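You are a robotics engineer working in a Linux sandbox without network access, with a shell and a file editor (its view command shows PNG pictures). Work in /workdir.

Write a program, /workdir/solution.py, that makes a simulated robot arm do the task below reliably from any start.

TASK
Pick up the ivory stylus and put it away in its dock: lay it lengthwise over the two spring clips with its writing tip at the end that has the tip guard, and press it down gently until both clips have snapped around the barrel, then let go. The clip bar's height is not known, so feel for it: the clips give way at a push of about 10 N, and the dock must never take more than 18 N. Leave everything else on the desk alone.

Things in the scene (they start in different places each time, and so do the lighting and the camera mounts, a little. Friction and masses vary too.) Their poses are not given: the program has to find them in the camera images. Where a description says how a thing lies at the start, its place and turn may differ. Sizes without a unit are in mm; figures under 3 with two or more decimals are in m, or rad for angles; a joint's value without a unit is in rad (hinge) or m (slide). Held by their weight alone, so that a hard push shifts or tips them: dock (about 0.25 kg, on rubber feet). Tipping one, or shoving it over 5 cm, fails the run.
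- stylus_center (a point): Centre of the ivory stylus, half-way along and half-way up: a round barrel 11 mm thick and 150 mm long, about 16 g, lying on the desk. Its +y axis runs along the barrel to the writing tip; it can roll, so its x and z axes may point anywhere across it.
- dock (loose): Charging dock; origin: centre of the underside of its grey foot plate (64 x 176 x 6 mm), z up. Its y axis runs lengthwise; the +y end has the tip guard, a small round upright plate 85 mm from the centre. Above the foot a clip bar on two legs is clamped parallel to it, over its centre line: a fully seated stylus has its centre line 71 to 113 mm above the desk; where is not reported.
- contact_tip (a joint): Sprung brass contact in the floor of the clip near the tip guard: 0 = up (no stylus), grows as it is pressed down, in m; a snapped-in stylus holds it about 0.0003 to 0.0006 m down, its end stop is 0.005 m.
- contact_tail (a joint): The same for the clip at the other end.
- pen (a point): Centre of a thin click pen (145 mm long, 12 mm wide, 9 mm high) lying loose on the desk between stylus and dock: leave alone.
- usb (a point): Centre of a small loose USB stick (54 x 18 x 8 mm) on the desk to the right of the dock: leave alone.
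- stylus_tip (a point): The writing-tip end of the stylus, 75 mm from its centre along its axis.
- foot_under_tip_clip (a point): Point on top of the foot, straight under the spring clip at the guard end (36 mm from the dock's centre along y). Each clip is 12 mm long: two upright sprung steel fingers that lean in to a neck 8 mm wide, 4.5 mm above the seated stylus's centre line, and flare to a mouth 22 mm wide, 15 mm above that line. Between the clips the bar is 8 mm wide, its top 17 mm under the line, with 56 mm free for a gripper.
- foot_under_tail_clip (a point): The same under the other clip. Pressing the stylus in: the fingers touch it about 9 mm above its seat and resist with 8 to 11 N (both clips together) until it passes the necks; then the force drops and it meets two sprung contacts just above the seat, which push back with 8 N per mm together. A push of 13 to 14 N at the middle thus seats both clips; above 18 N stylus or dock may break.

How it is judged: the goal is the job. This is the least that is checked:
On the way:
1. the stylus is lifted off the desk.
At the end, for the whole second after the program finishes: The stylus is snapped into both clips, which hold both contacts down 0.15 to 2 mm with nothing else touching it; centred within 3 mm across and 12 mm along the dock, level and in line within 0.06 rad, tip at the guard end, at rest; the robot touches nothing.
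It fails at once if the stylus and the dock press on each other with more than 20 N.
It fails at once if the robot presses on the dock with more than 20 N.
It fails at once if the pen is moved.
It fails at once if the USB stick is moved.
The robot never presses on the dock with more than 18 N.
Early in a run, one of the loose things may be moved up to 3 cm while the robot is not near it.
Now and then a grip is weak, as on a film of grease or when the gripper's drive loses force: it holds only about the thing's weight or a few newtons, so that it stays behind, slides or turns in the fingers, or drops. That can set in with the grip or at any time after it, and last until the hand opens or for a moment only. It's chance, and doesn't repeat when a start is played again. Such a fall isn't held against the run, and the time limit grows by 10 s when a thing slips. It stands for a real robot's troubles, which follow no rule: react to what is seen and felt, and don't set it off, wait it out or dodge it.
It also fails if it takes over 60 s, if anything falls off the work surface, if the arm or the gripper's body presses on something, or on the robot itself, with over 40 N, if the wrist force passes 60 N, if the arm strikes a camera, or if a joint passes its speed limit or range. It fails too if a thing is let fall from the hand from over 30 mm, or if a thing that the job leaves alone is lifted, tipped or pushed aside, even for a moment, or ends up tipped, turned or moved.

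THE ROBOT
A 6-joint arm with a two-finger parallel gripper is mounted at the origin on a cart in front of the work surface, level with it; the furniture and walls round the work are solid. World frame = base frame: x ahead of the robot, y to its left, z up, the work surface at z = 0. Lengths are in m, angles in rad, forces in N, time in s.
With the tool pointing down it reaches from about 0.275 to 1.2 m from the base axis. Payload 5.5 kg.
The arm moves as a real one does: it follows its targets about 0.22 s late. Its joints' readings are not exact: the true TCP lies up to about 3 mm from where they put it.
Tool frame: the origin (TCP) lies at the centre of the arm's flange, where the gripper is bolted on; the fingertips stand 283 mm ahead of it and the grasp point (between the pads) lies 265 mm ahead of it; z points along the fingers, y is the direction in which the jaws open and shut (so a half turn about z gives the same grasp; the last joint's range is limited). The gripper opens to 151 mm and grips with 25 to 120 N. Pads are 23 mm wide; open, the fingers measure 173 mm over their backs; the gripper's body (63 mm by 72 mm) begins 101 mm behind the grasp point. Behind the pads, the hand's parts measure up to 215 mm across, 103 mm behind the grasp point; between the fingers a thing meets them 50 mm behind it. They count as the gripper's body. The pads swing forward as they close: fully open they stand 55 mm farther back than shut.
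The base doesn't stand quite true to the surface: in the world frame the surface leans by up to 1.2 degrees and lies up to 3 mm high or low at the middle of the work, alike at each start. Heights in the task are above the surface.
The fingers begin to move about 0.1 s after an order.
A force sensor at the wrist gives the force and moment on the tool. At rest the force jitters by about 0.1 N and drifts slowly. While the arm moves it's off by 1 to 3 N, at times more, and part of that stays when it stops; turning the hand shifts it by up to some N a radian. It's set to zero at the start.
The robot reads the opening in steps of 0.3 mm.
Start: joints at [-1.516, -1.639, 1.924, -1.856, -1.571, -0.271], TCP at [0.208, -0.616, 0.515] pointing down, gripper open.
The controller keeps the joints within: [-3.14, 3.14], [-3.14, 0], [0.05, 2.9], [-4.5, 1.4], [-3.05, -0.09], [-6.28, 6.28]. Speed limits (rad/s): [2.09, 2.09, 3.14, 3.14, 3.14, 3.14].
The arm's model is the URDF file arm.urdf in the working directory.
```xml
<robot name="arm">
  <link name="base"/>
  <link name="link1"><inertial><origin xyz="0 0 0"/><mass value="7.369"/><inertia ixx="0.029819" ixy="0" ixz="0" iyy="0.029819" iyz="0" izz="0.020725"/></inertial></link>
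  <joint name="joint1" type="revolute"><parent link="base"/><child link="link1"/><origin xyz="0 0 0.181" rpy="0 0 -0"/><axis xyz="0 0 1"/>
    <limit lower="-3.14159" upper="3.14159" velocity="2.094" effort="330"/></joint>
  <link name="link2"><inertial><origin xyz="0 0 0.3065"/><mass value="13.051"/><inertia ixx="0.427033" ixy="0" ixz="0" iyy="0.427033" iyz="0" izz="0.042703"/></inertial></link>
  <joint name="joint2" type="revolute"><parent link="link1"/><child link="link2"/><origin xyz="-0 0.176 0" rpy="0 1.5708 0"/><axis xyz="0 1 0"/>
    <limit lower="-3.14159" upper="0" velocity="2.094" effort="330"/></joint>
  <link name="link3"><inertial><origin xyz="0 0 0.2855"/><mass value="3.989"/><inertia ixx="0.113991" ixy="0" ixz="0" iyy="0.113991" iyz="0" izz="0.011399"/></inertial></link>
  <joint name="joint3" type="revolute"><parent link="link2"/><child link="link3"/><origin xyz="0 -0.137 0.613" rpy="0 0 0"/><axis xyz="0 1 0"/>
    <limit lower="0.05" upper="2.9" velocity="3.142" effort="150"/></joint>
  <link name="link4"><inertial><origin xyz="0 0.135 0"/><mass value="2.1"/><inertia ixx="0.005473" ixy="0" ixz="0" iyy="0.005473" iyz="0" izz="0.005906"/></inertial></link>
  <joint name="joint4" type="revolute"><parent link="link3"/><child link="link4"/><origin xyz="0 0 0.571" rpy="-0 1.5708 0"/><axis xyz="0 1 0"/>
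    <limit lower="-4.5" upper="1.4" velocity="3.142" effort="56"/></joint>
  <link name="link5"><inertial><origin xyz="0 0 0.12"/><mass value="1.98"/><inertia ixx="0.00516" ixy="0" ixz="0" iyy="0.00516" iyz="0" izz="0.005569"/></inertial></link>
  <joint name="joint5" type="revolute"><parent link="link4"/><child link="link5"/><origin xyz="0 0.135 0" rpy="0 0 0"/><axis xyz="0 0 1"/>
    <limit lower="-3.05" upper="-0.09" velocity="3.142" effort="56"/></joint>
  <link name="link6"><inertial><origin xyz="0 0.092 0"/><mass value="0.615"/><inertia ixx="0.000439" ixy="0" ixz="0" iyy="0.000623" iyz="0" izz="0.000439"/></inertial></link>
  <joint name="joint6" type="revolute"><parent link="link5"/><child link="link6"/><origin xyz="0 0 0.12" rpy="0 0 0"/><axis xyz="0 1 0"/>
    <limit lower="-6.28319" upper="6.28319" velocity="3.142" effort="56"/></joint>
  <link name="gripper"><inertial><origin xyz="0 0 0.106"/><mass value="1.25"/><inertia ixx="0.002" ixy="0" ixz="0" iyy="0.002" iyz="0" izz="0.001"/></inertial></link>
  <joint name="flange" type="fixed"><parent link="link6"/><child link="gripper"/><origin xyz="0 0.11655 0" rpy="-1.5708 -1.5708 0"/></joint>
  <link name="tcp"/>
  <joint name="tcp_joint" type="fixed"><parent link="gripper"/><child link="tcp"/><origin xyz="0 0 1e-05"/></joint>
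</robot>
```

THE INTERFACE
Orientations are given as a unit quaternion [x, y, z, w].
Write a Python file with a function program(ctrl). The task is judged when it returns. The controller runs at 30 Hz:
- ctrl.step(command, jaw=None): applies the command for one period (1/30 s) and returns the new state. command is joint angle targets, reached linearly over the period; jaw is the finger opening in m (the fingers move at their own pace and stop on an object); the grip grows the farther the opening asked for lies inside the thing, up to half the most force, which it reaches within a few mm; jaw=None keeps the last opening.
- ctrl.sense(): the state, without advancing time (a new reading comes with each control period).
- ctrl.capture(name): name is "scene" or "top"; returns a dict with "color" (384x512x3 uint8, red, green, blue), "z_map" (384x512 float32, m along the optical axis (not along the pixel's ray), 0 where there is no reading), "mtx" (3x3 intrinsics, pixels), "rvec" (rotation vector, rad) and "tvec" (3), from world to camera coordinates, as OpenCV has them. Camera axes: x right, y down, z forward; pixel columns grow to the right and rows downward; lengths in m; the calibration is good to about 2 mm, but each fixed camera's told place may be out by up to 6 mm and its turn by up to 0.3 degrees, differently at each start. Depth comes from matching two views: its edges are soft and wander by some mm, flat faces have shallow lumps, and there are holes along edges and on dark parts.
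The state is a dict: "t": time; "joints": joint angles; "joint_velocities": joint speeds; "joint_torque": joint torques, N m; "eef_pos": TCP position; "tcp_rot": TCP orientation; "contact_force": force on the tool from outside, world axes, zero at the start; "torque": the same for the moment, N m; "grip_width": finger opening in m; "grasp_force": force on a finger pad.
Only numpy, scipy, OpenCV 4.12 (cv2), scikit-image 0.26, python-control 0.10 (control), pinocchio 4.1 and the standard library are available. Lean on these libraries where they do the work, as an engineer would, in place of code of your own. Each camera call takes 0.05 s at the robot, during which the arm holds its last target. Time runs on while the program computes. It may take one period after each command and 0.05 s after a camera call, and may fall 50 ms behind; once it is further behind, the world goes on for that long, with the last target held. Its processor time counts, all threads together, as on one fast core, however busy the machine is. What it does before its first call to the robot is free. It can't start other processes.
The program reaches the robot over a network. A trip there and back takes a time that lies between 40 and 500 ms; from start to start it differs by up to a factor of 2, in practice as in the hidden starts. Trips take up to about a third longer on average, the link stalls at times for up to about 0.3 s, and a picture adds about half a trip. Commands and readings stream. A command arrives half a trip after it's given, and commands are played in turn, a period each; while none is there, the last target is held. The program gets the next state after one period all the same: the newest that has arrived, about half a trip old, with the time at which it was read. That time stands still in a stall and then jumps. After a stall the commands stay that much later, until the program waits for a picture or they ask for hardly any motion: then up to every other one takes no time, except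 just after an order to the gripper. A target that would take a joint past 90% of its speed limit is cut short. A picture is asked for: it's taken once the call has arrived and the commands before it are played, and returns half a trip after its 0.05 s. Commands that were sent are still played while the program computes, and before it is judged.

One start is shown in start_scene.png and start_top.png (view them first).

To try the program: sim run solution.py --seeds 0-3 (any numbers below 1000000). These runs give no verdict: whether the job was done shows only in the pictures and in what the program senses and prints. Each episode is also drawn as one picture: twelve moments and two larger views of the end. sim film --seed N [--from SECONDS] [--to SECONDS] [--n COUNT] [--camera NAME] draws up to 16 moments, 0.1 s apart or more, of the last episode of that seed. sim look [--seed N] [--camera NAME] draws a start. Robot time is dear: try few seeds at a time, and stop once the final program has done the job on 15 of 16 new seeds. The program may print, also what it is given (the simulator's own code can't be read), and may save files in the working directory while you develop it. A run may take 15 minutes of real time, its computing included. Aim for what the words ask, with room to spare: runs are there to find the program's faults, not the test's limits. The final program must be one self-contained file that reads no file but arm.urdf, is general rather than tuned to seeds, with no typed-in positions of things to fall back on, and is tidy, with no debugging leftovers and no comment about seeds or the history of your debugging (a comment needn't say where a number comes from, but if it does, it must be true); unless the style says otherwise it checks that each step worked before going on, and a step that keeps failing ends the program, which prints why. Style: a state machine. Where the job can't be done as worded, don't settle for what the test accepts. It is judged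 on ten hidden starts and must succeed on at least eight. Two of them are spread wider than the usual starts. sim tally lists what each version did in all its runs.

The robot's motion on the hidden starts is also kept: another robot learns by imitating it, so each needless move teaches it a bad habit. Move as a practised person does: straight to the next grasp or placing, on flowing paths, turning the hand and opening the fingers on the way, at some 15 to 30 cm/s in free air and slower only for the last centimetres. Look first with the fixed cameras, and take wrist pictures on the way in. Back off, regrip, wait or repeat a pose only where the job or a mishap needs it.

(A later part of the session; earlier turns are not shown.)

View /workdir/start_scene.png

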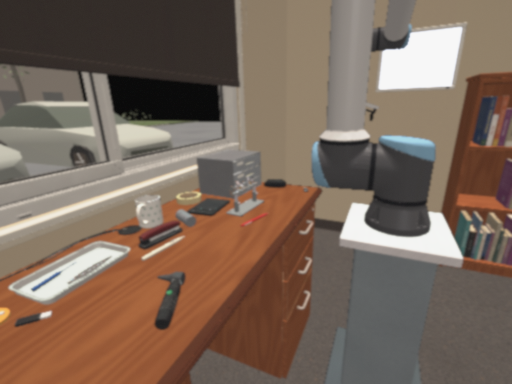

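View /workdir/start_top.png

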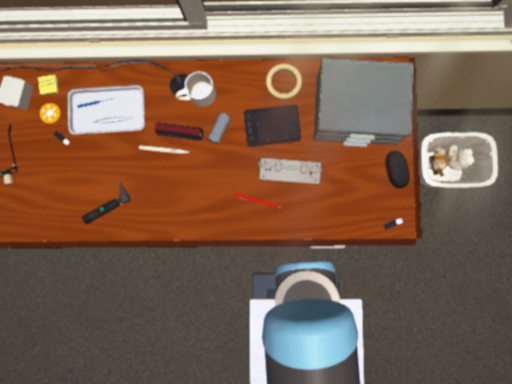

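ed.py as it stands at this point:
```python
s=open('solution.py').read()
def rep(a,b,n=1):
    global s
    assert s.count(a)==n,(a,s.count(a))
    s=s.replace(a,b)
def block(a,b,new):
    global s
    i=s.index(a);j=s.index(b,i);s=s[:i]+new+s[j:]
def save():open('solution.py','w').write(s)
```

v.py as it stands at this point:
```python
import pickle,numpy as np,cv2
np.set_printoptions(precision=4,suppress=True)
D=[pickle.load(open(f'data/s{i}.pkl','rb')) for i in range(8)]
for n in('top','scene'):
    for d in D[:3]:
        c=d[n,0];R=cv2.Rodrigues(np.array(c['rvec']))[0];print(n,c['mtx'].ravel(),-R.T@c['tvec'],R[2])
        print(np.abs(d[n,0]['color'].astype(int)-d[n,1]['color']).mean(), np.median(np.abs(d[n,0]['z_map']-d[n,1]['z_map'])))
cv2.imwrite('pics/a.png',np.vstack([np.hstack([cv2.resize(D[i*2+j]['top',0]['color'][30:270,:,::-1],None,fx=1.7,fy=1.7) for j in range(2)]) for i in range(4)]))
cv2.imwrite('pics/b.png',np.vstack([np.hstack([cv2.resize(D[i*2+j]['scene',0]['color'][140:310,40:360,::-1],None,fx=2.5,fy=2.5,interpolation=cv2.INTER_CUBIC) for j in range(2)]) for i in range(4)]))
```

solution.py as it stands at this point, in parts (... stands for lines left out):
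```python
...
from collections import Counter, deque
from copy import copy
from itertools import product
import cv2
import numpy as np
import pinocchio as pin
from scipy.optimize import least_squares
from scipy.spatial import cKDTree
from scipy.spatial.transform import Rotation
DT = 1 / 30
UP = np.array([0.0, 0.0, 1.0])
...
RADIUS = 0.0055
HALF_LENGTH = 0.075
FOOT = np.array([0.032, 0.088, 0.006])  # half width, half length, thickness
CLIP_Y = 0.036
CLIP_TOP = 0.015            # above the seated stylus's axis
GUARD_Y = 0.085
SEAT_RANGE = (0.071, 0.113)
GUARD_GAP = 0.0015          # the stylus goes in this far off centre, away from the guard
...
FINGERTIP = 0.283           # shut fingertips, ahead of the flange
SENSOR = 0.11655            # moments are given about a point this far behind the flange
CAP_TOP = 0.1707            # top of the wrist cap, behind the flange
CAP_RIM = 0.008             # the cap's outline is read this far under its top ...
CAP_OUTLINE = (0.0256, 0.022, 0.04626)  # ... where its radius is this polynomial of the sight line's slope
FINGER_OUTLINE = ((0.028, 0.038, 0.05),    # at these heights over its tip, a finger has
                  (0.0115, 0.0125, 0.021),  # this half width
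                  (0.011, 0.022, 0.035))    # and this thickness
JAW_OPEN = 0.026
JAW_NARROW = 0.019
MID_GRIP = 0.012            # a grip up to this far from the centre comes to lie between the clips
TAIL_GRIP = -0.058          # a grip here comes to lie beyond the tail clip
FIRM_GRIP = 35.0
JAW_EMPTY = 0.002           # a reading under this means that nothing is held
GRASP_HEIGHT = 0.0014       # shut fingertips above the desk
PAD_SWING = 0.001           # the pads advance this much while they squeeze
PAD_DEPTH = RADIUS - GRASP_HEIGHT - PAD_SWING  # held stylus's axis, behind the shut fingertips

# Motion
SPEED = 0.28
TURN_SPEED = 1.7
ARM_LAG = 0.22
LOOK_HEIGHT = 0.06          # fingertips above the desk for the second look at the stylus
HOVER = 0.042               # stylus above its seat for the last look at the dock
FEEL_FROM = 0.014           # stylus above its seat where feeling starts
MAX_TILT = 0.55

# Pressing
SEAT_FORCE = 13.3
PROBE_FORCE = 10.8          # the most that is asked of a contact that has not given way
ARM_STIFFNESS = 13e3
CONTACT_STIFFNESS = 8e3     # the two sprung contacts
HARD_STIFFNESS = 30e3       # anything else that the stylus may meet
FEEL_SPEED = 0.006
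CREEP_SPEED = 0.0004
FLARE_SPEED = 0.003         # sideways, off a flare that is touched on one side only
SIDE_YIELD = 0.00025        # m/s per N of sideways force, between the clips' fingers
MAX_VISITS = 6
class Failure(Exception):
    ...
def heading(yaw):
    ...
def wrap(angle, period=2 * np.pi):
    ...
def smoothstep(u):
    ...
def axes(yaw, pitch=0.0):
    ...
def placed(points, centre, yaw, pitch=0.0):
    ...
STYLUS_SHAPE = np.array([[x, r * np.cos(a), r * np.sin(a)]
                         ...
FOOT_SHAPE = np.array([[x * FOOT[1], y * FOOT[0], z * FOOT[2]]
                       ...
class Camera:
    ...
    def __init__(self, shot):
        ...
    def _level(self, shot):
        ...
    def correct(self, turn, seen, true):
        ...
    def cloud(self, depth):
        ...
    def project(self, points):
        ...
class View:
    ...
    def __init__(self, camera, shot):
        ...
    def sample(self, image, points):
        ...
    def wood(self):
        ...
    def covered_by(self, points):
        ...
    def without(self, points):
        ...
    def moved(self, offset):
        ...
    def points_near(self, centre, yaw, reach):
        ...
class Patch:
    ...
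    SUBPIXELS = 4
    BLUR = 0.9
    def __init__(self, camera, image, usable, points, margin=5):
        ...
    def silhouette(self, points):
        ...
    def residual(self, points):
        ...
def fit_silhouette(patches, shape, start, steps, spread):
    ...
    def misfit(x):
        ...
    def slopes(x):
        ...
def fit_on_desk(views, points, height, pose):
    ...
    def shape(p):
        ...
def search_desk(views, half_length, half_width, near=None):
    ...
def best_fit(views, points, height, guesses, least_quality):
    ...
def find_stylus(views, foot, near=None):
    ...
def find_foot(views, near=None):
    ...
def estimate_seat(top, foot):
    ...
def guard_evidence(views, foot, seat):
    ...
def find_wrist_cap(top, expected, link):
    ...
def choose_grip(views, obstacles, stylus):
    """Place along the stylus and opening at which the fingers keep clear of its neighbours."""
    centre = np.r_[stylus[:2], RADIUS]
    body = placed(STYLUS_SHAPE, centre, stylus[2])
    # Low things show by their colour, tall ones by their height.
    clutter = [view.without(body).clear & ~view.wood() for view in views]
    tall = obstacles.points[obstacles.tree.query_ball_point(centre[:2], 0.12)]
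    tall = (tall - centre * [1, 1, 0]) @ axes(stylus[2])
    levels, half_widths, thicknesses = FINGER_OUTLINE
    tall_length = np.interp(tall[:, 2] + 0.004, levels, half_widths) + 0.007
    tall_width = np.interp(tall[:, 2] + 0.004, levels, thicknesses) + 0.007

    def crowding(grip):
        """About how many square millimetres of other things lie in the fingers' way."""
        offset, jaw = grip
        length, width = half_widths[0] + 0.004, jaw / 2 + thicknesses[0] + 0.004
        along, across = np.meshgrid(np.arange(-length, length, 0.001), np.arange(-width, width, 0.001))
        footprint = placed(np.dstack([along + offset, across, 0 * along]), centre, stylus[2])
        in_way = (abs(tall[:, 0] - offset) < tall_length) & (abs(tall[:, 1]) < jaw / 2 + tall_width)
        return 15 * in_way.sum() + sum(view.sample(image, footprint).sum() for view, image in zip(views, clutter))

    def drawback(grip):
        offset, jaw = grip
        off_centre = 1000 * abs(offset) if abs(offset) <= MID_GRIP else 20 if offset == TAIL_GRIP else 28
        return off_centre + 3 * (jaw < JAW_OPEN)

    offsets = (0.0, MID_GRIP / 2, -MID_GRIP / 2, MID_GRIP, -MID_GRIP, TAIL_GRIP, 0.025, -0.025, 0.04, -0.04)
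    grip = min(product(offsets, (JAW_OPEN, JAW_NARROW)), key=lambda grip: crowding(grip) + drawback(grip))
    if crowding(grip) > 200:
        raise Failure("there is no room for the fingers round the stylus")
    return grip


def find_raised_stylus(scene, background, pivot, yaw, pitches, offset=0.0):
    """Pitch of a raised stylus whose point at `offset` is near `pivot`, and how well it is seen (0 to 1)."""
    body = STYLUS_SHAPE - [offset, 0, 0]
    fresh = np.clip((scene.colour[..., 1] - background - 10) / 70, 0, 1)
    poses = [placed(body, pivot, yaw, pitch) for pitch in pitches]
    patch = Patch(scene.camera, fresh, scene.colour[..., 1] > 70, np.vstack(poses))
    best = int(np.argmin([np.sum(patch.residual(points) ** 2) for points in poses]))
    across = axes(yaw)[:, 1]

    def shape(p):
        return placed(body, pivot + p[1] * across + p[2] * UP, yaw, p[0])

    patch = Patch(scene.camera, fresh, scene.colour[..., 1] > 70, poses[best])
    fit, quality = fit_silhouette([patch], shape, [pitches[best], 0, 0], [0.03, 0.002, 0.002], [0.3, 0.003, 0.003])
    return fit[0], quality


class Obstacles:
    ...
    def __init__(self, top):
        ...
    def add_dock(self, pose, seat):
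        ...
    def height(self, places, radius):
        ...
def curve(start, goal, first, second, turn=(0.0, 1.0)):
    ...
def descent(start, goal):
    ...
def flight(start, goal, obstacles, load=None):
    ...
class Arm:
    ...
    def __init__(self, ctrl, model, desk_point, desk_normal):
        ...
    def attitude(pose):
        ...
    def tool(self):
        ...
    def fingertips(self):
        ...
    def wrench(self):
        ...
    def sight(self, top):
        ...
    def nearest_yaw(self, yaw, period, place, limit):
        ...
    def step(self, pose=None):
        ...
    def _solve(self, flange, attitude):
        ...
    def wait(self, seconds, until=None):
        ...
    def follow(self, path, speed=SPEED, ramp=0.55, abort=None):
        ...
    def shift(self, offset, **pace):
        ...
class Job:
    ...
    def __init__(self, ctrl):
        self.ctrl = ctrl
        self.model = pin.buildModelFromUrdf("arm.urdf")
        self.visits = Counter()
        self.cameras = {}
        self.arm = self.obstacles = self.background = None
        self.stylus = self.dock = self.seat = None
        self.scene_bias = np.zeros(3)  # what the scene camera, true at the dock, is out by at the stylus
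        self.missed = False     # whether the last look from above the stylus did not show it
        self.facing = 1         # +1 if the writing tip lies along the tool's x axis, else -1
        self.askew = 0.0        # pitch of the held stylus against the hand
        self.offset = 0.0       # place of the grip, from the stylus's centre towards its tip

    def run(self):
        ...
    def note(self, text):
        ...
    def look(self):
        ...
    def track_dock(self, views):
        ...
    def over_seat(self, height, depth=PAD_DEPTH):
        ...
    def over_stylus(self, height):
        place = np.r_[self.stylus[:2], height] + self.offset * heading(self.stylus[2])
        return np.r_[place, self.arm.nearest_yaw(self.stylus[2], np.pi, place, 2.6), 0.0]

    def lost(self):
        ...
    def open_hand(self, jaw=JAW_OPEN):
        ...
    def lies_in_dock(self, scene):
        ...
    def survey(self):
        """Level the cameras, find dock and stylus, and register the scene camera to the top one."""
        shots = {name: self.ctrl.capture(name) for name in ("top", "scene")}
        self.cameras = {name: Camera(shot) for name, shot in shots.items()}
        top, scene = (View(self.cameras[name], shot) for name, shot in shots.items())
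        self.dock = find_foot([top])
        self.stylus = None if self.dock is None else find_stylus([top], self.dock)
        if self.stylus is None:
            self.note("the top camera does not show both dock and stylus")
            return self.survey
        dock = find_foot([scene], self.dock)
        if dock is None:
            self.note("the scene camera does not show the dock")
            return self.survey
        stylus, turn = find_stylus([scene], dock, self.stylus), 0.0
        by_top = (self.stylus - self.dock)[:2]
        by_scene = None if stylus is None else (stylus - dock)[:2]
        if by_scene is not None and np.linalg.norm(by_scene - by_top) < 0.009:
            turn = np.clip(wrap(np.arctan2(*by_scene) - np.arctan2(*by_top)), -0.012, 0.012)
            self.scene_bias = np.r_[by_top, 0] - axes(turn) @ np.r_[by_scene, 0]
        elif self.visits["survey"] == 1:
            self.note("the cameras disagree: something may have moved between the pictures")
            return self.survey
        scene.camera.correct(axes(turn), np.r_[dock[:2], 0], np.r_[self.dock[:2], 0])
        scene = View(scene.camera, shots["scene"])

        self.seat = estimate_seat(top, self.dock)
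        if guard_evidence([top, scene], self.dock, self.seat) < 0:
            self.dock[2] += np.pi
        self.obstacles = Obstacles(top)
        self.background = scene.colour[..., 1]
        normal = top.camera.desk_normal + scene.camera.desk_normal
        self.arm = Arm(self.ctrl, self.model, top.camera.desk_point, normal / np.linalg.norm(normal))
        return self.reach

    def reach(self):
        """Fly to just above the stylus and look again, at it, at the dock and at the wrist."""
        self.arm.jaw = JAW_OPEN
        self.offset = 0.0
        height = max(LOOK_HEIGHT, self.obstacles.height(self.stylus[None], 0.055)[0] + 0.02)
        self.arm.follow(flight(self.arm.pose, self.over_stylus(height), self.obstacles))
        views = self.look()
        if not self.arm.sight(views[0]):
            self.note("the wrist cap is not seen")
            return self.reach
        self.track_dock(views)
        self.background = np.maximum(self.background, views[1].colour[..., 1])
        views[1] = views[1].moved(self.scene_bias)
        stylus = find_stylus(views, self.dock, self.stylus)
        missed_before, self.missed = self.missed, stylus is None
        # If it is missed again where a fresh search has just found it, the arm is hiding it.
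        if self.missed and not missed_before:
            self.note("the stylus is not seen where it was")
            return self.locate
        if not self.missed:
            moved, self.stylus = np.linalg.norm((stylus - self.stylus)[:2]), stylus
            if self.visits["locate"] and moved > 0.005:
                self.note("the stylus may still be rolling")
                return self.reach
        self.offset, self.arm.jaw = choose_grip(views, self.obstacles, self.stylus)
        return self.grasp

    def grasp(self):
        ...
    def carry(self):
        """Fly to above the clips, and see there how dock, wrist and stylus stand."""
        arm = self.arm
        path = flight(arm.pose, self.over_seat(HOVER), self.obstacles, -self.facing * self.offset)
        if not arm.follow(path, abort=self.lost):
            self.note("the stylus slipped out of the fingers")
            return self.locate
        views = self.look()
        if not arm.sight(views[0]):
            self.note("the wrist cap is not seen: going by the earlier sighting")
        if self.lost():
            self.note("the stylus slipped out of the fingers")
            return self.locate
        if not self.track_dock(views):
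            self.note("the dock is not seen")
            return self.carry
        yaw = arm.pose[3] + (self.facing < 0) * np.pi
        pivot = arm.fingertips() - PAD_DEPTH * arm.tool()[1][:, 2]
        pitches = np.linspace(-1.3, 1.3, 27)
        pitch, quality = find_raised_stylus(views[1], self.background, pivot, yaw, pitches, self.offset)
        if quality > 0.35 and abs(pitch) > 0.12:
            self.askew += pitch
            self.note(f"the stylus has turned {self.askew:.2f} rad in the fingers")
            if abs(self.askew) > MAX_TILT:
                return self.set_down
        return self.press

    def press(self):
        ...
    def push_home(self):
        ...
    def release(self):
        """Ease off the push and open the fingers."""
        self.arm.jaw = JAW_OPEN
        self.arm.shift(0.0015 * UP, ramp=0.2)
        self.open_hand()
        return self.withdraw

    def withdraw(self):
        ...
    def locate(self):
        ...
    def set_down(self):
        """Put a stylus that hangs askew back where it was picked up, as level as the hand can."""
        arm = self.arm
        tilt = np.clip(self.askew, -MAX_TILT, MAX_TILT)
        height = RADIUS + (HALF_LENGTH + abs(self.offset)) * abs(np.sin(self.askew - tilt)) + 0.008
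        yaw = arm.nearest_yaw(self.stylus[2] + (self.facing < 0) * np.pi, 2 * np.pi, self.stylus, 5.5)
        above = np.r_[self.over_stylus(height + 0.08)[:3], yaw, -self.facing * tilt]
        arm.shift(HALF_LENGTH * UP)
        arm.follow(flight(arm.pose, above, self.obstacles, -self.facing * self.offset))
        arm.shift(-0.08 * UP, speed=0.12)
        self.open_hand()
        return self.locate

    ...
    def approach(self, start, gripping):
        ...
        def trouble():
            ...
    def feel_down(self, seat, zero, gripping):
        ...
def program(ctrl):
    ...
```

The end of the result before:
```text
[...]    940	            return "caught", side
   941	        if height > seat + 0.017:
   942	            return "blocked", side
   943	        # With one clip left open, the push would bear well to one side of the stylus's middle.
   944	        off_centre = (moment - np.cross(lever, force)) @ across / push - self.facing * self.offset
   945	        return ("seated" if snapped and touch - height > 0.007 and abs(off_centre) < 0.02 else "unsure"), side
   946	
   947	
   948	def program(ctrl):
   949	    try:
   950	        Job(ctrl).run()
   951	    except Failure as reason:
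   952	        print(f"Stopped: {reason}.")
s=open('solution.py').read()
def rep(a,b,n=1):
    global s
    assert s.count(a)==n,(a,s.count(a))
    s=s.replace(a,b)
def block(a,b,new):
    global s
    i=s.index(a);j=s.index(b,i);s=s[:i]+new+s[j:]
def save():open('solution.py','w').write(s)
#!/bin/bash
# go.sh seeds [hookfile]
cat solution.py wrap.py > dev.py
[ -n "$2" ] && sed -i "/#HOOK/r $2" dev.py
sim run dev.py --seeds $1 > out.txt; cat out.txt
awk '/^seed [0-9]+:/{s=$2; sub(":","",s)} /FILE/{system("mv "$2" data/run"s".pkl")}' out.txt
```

```bash
cd /workdir && cp solution.py v10.py && cat > e20.py <<'E'
from ed import *
rep("JAW_NARROW = 0.019\n","JAW_NARROW = 0.019\nSIDESTEP = 0.0035           # the hand shuts this far off the stylus's axis, away from a close neighbour\n")
rep("MAX_TILT = 0.55\n","TILT_RANGE = (0.2, 0.55)    # a stylus turned this much in the fingers is levelled by tilting the hand\n")
rep("abs(pitch) > 0.12:","abs(pitch) > TILT_RANGE[0]:")
rep("abs(self.askew) > MAX_TILT","abs(self.askew) > TILT_RANGE[1]")
rep("np.clip(self.askew, -MAX_TILT, MAX_TILT)","np.clip(self.askew, -TILT_RANGE[1], TILT_RANGE[1])")
rep('''    """Place along the stylus and opening at which the fingers keep clear of its neighbours."""''',
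'''    """Place along the stylus, place to its left and opening at which the fingers spare its neighbours."""''')
block("    def crowding(grip):","def find_raised_stylus",'''    def low_area(offset, left, length, width):
        """About how many square millimetres of low things lie in a rectangle by the stylus."""
        along, across = np.meshgrid(np.arange(-length, length, 0.001), np.arange(-width, width, 0.001))
        rectangle = placed(np.dstack([along + offset, across + left, 0 * along]), centre, stylus[2])
        return sum(view.sample(image, rectangle).sum() for view, image in zip(views, clutter))

    def crowding(offset, left, jaw):
        in_way = (abs(tall[:, 0] - offset) < tall_length) & (abs(tall[:, 1] - left) < jaw / 2 + tall_width)
        return 15 * in_way.sum() + low_area(offset, left, half_widths[0] + 0.004, jaw / 2 + thicknesses[0] + 0.004)

    def cost(grip):
        offset, _, jaw = grip
        off_centre = 1000 * abs(offset) if abs(offset) <= MID_GRIP else 20 if offset == TAIL_GRIP else 28
        return crowding(*grip) + off_centre + 3 * (jaw < JAW_OPEN)

    offsets = (0.0, MID_GRIP / 2, -MID_GRIP / 2, MID_GRIP, -MID_GRIP, TAIL_GRIP, 0.025, -0.025, 0.04, -0.04)
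    offset, left, jaw = min(product(offsets, [0.0], (JAW_OPEN, JAW_NARROW)), key=cost)
    if crowding(offset, left, jaw) > 200:
        raise Failure("there is no room for the fingers round the stylus")
    # Shutting fingers shove the stylus to their middle, so that is put on its freer side.
    on_right, on_left = (low_area(0.0, side * (RADIUS + 0.006), HALF_LENGTH, 0.006) for side in (-1, 1))
    aside = offset, np.sign(on_right - on_left) * SIDESTEP, jaw + 2 * SIDESTEP
    if abs(on_right - on_left) > 20 and crowding(*aside) < crowding(offset, left, jaw) + 10:
        return aside
    return offset, left, jaw


''')
rep("        self.offset = 0.0       # place of the grip, from the stylus's centre towards its tip\n",
"        self.offset = 0.0       # place of the grip, from the stylus's centre towards its tip\n        self.left = 0.0         # place of the hand's middle to the left of the stylus on the desk\n")
rep("np.r_[self.stylus[:2], height] + self.offset * heading(self.stylus[2])","placed(np.array([self.offset, self.left, height]), [*self.stylus[:2], 0], self.stylus[2])")
rep("        self.arm.jaw = JAW_OPEN\n        self.offset = 0.0\n","        self.arm.jaw = JAW_OPEN\n        self.offset = self.left = 0.0\n")
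rep("self.offset, self.arm.jaw = choose_grip","self.offset, self.left, self.arm.jaw = choose_grip")
save()
E
python e20.py; cat wrap.py; cat h2.txt; ls data | tr '\n' ' '
```

```text


# ---- test harness
import pickle as _pk, time as _tm
_program = program
class _Rec:
    def __init__(s,c): s.c=c; s.log=[]; s.pics=[]; s.job=None; s.ph=''; s.notes=[]
    def sense(s): return s.c.sense()
    def capture(s,n):
        r=s.c.capture(n); s.pics.append((n,s.ph,r,s.c.sense())); return r
    def step(s,q,jaw=None):
        jaw=s.hook(jaw)
        r=s.c.step(q,jaw); a=s.job.arm; a.state=r
        s.log.append(dict(r,ph=s.ph,pose=a.pose.copy(),tip=a.fingertips(),w=a.wrench(),jaw=jaw,q=np.array(q),seat=s.job.seat,dock=s.job.dock.copy())); return r
    def hook(s,jaw): return jaw
def program(ctrl):
    rec=_Rec(ctrl); job=Job(rec); rec.job=job; note=job.note
    def n(t):
        if hasattr(job,t): rec.ph=t
        rec.notes.append(t); note(t)
    job.note=n
    g=globals(); _r=find_raised_stylus
    def fr(*a):
        r=_r(*a); print('        raised %.3f q%.2f'%r); return r
    g['find_raised_stylus']=fr
    _s=Arm.sight
    def sg(a,t):
        p=a.pose.copy(); r=_s(a,t); print('        sight',r,np.round((a.pose-p)[:3]*1e3,1),'stylus',np.round(job.stylus,3),'dock',np.round(job.dock,3),'seat %.4f'%job.seat); return r
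    Arm.sight=sg
    _c=choose_grip
    def cg(*a):
        r=_c(*a); print('        grip',r); return r
    g['choose_grip']=cg
    #HOOK
    try: job.run()
    except Failure as e: print('Stopped',e)
    finally:
        g['find_raised_stylus']=_r; Arm.sight=_s
        name='data/r%d.pkl'%(_tm.time()*1000%1e9); _pk.dump(dict(log=rec.log,pics=rec.pics,notes=rec.notes),open(name,'wb')); print('FILE',name)
    import os
    mode=open('mode.txt').read().strip(); S=dict(n=0)
    if mode=='drop':      # open the hand once just after lift-off
        def hook(jaw):
            if rec.ph=='carry' and S['n']<12 and (S['n'] or job.arm.pose[2]>.006): S['n']+=1; return .014 if S['n']<10 else jaw
            return jaw
        rec.hook=hook
    if mode=='tail': g['choose_grip']=lambda *a:(TAIL_GRIP,JAW_NARROW)
    if mode.startswith('tilt'):
        _o=job.over_stylus; ang=float(mode[4:])
        def o(h):
            p=_o(h)
            if h<.01 and not S['n']: S['n']=1; p[4]=ang; p[2]+=.0115*abs(np.sin(ang))-.0007; p[:2]+=heading(p[3])[:2]*np.sign(ang)*.003
            return p
        job.over_stylus=o
    if mode.startswith('side'):
        _v=job.over_seat
        def v(h,*a):
            p=_v(h,*a); p[:3]+=float(mode[4:])*axes(job.dock[2])[:,1]; return p
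        job.over_seat=v
cap.pkl e2.pkl e3.pkl run0.pkl run1.pkl run10.pkl run103.pkl run106.pkl run108.pkl run109.pkl run11.pkl run119.pkl run12.pkl run124.pkl run125.pkl run13.pkl run14.pkl run15.pkl run16.pkl run17.pkl run2.pkl run204.pkl run214.pkl run2a.pkl run3.pkl s0.pkl s1.pkl s2.pkl s3.pkl s4.pkl s5.pkl s6.pkl s7.pkl
```

```bash
cd /workdir && cat > an9.py <<'E'
import pickle,glob,numpy as np,sys
src=open('solution.py').read().replace("    aside = offset,","    print('R/L',round(on_right),round(on_left),end=' ');aside = offset,")
g={};exec(src,g)
for f in sorted(glob.glob('data/run*.pkl')):
    d=pickle.load(open(f,'rb')); pics=list(d['pics'])
    class C:
        st=pics[0][3]
        def sense(s): return s.st
        def capture(s,n):
            i=[k for k,p in enumerate(pics) if p[0]==n][0]; p=pics.pop(i); s.st=p[3]; return p[2]
        def step(s,q,j=None): return s.st
    j=g['Job'](C()); j.note=lambda t:None; j.visits['survey']=1
    print(f,end=' ')
    try:
        s=j.survey()
        while s==j.survey: j.visits['survey']+=1; s=j.survey()
        s=j.reach(); print(s.__name__,j.offset,j.left,j.arm.jaw,np.round(j.stylus,3))
    except Exception as e: print('err',repr(e))
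E
python an9.py
```

```text
data/run0.pkl R/L 0 0 grasp 0.0 0.0 0.026 [0.547 0.305 1.064]
data/run1.pkl R/L 0 0 grasp 0.0 0.0 0.026 [0.377 0.322 6.118]
data/run10.pkl R/L 0 0 grasp 0.0 0.0 0.026 [0.511 0.261 3.858]
data/run103.pkl R/L 0 4 grasp 0.0 0.0 0.026 [0.372 0.315 1.994]
data/run106.pkl R/L 0 1 grasp 0.0 0.0 0.026 [0.501 0.288 1.395]
data/run108.pkl R/L 6 0 grasp 0.0 0.0 0.026 [0.457 0.071 4.983]
data/run109.pkl R/L 0 0 grasp 0.0 0.0 0.026 [0.491 0.264 0.377]
data/run11.pkl R/L 0 0 grasp -0.006 0.0 0.026 [0.458 0.346 4.58 ]
data/run119.pkl R/L 17 42 grasp 0.012 -0.0035 0.033 [0.433 0.228 2.43 ]
data/run12.pkl R/L 0 1 grasp 0.04 0.0 0.026 [0.586 0.264 4.607]
data/run124.pkl R/L 0 0 grasp 0.0 0.0 0.026 [0.501 0.252 0.645]
data/run125.pkl R/L 0 0 grasp 0.0 0.0 0.026 [0.395 0.379 3.19 ]
data/run13.pkl R/L 0 0 grasp 0.0 0.0 0.026 [0.442 0.418 2.237]
data/run14.pkl R/L 0 0 grasp 0.0 0.0 0.026 [0.468 0.397 4.944]
data/run15.pkl R/L 0 0 grasp 0.0 0.0 0.026 [0.54  0.319 4.358]
data/run16.pkl R/L 0 0 grasp 0.0 0.0 0.026 [0.549 0.337 1.248]
data/run17.pkl R/L 0 0 grasp 0.0 0.0 0.026 [0.389 0.319 2.347]
data/run2.pkl R/L 0 0 grasp 0.0 0.0 0.026 [0.474 0.31  3.796]
data/run204.pkl R/L 0 0 grasp 0.0 0.0 0.026 [0.461 0.287 3.262]
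data/run214.pkl R/L 0 0 grasp 0.0 0.0 0.026 [0.501 0.456 3.283]
data/run2a.pkl R/L 0 0 grasp 0.0 0.0 0.026 [0.474 0.31  3.795]
data/run3.pkl R/L 0 0 grasp 0.0 0.0 0.026 [0.495 0.372 0.581]
```

```bash
cd /workdir && cat > an10.py <<'E'
import pickle,glob,numpy as np,sys,cv2
src=open('solution.py').read().replace("    aside = offset,","    DBG.append((views,clutter,centre,stylus));aside = offset,")
g={'DBG':[]};exec(src,g)
rows=[]
for n in sys.argv[1:]:
    d=pickle.load(open(f'data/run{n}.pkl','rb')); pics=list(d['pics']); print(d['notes'])
    class C:
        st=pics[0][3]
        def sense(s): return s.st
        def capture(s,n):
            i=[k for k,p in enumerate(pics) if p[0]==n][0]; p=pics.pop(i); s.st=p[3]; return p[2]
        def step(s,q,j=None): return s.st
    j=g['Job'](C()); j.note=lambda t:None; j.visits['survey']=1
    j.survey(); j.reach()
    views,cl,c,st=g['DBG'][-1]
    al,ac=np.meshgrid(np.arange(-.11,.11,.0005),np.arange(.05,-.05,-.0005))
    P=g['placed'](np.dstack([al,ac,0*al]),c,st[2])
    for v,k in zip(views,cl):
        rows.append(np.hstack([v.sample(v.colour,P)[...,::-1],np.dstack([v.sample(k,P)*255,v.sample(v.clear,P)*90,v.sample(~v.wood(),P)*255])]))
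cv2.imwrite('pics/a.png',np.vstack(rows).astype('u1'))
E
python an10.py 204 119
```

View /workdir/pics/a.png

```text
['survey', 'reach', 'grasp', 'carry', 'press', 'press: laid', 'push_home', 'push: seated', 'withdraw', 'the stylus is seated in its dock']
['survey', 'reach', 'grasp', 'carry', 'press', 'press: seated', 'release', 'withdraw', 'the stylus is seated in its dock']
```

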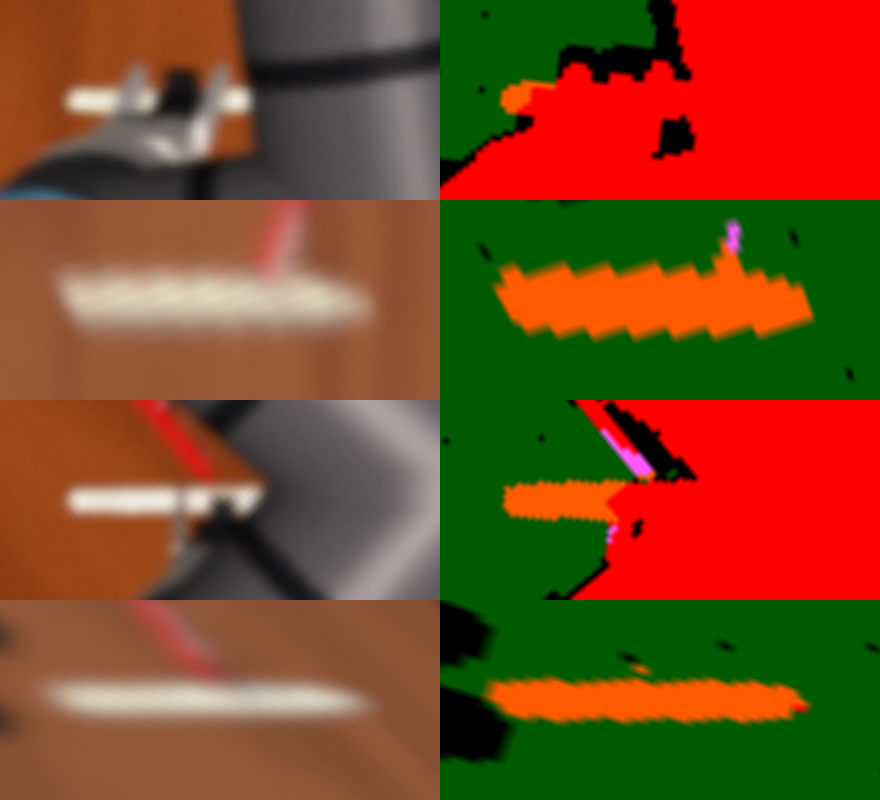

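```bash
cd /workdir && cat > e21.py <<'E'
from ed import *
rep("        return sum(view.sample(image, rectangle).sum() for view, image in zip(views, clutter))","        return np.max([view.sample(image, rectangle) for view, image in zip(views, clutter)], axis=0).sum()")
rep("side * (RADIUS + 0.006), HALF_LENGTH, 0.006)","side * (RADIUS + 0.011), HALF_LENGTH, 0.011)")
rep("self.arm = self.obstacles = self.background = None","self.arm = self.obstacles = self.background = None\n        self.overview = None    # the desk from above, before the arm hides any of it")
rep("        self.obstacles = Obstacles(top)\n","        self.obstacles = Obstacles(top)\n        self.overview = top.without(placed(STYLUS_SHAPE, [*self.stylus[:2], RADIUS], self.stylus[2]))\n")
rep("choose_grip(views, self.obstacles","choose_grip(views + [self.overview], self.obstacles")
save()
E
python e21.py; python an9.py; sed 's/0.988/0.994/' solution.py > s2.py; sed 's/solution.py/s2.py/' an9.py > an9b.py; python an9b.py;  sed 's/solution.py/s2.py/' an10.py > an10b.py; python an10b.py 204 119
```

View /workdir/pics/a.png

```text
data/run0.pkl R/L 0 0 grasp 0.0 0.0 0.026 [0.547 0.305 1.064]
data/run1.pkl R/L 5 0 grasp 0.0 0.0 0.026 [0.377 0.322 6.118]
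data/run10.pkl R/L 0 0 grasp 0.0 0.0 0.026 [0.511 0.261 3.858]
data/run103.pkl R/L 0 97 grasp 0.0 -0.0035 0.033 [0.372 0.315 1.994]
data/run106.pkl R/L 0 26 grasp 0.0 -0.0035 0.033 [0.501 0.288 1.395]
data/run108.pkl R/L 9 0 grasp 0.0 0.0 0.026 [0.457 0.071 4.983]
data/run109.pkl R/L 0 0 grasp 0.0 0.0 0.026 [0.491 0.264 0.377]
data/run11.pkl R/L 0 0 grasp -0.006 0.0 0.026 [0.458 0.346 4.58 ]
data/run119.pkl R/L 25 155 grasp 0.012 -0.0035 0.033 [0.433 0.228 2.43 ]
data/run12.pkl R/L 0 281 grasp 0.04 -0.0035 0.033 [0.586 0.264 4.607]
data/run124.pkl R/L 0 0 grasp 0.0 0.0 0.026 [0.501 0.252 0.645]
data/run125.pkl R/L 0 0 grasp 0.0 0.0 0.026 [0.395 0.379 3.19 ]
data/run13.pkl R/L 0 0 grasp 0.0 0.0 0.026 [0.442 0.418 2.237]
data/run14.pkl R/L 0 0 grasp 0.0 0.0 0.026 [0.468 0.397 4.944]
data/run15.pkl R/L 0 0 grasp 0.0 0.0 0.026 [0.54  0.319 4.358]
data/run16.pkl R/L 0 0 grasp 0.0 0.0 0.026 [0.549 0.337 1.248]
data/run17.pkl R/L 0 0 grasp 0.0 0.0 0.026 [0.389 0.319 2.347]
data/run2.pkl R/L 0 0 grasp 0.0 0.0 0.026 [0.474 0.31  3.796]
data/run204.pkl R/L 0 136 grasp 0.0 -0.0035 0.033 [0.461 0.287 3.262]
data/run214.pkl R/L 0 0 grasp 0.0 0.0 0.026 [0.501 0.456 3.283]
data/run2a.pkl R/L 0 0 grasp 0.0 0.0 0.026 [0.474 0.31  3.795]
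data/run3.pkl R/L 0 0 grasp 0.0 0.0 0.026 [0.495 0.372 0.581]
data/run0.pkl R/L 0 0 grasp 0.0 0.0 0.026 [0.547 0.305 1.064]
data/run1.pkl R/L 40 0 grasp 0.0 0.0035 0.033 [0.377 0.322 6.118]
data/run10.pkl R/L 0 0 grasp 0.0 0.0 0.026 [0.511 0.261 3.858]
data/run103.pkl R/L 0 141 grasp 0.0 -0.0035 0.033 [0.372 0.315 1.994]
data/run106.pkl R/L 0 43 grasp 0.0 -0.0035 0.033 [0.501 0.288 1.395]
data/run108.pkl R/L 9 1 grasp 0.0 0.0 0.026 [0.457 0.071 4.983]
data/run109.pkl R/L 0 0 grasp 0.0 0.0 0.026 [0.491 0.264 0.377]
data/run11.pkl R/L 0 0 grasp -0.006 0.0 0.026 [0.458 0.346 4.58 ]
data/run119.pkl R/L 25 233 grasp 0.012 -0.0035 0.033 [0.433 0.228 2.43 ]
data/run12.pkl R/L 0 298 grasp 0.04 -0.0035 0.033 [0.586 0.264 4.607]
data/run124.pkl R/L 0 0 grasp 0.0 0.0 0.026 [0.501 0.252 0.645]
data/run125.pkl R/L 0 0 grasp 0.0 0.0 0.026 [0.395 0.379 3.19 ]
data/run13.pkl R/L 0 0 grasp 0.0 0.0 0.026 [0.442 0.418 2.237]
data/run14.pkl R/L 0 0 grasp 0.0 0.0 0.026 [0.468 0.397 4.944]
data/run15.pkl R/L 0 0 grasp 0.0 0.0 0.026 [0.54  0.319 4.358]
data/run16.pkl R/L 0 0 grasp 0.0 0.0 0.026 [0.549 0.337 1.248]
data/run17.pkl R/L 0 0 grasp 0.0 0.0 0.026 [0.389 0.319 2.347]
data/run2.pkl R/L 0 5 grasp 0.0 0.0 0.026 [0.474 0.31  3.796]
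data/run204.pkl R/L 0 203 grasp 0.0 -0.0035 0.033 [0.461 0.287 3.262]
data/run214.pkl R/L 0 0 grasp 0.0 0.0 0.026 [0.501 0.456 3.283]
data/run2a.pkl R/L 0 0 grasp 0.0 0.0 0.026 [0.474 0.31  3.795]
data/run3.pkl R/L 0 0 grasp 0.0 0.0 0.026 [0.495 0.372 0.581]
['survey', 'reach', 'grasp', 'carry', 'press', 'press: laid', 'push_home', 'push: seated', 'withdraw', 'the stylus is seated in its dock']
['survey', 'reach', 'grasp', 'carry', 'press', 'press: seated', 'release', 'withdraw', 'the stylus is seated in its dock']
```

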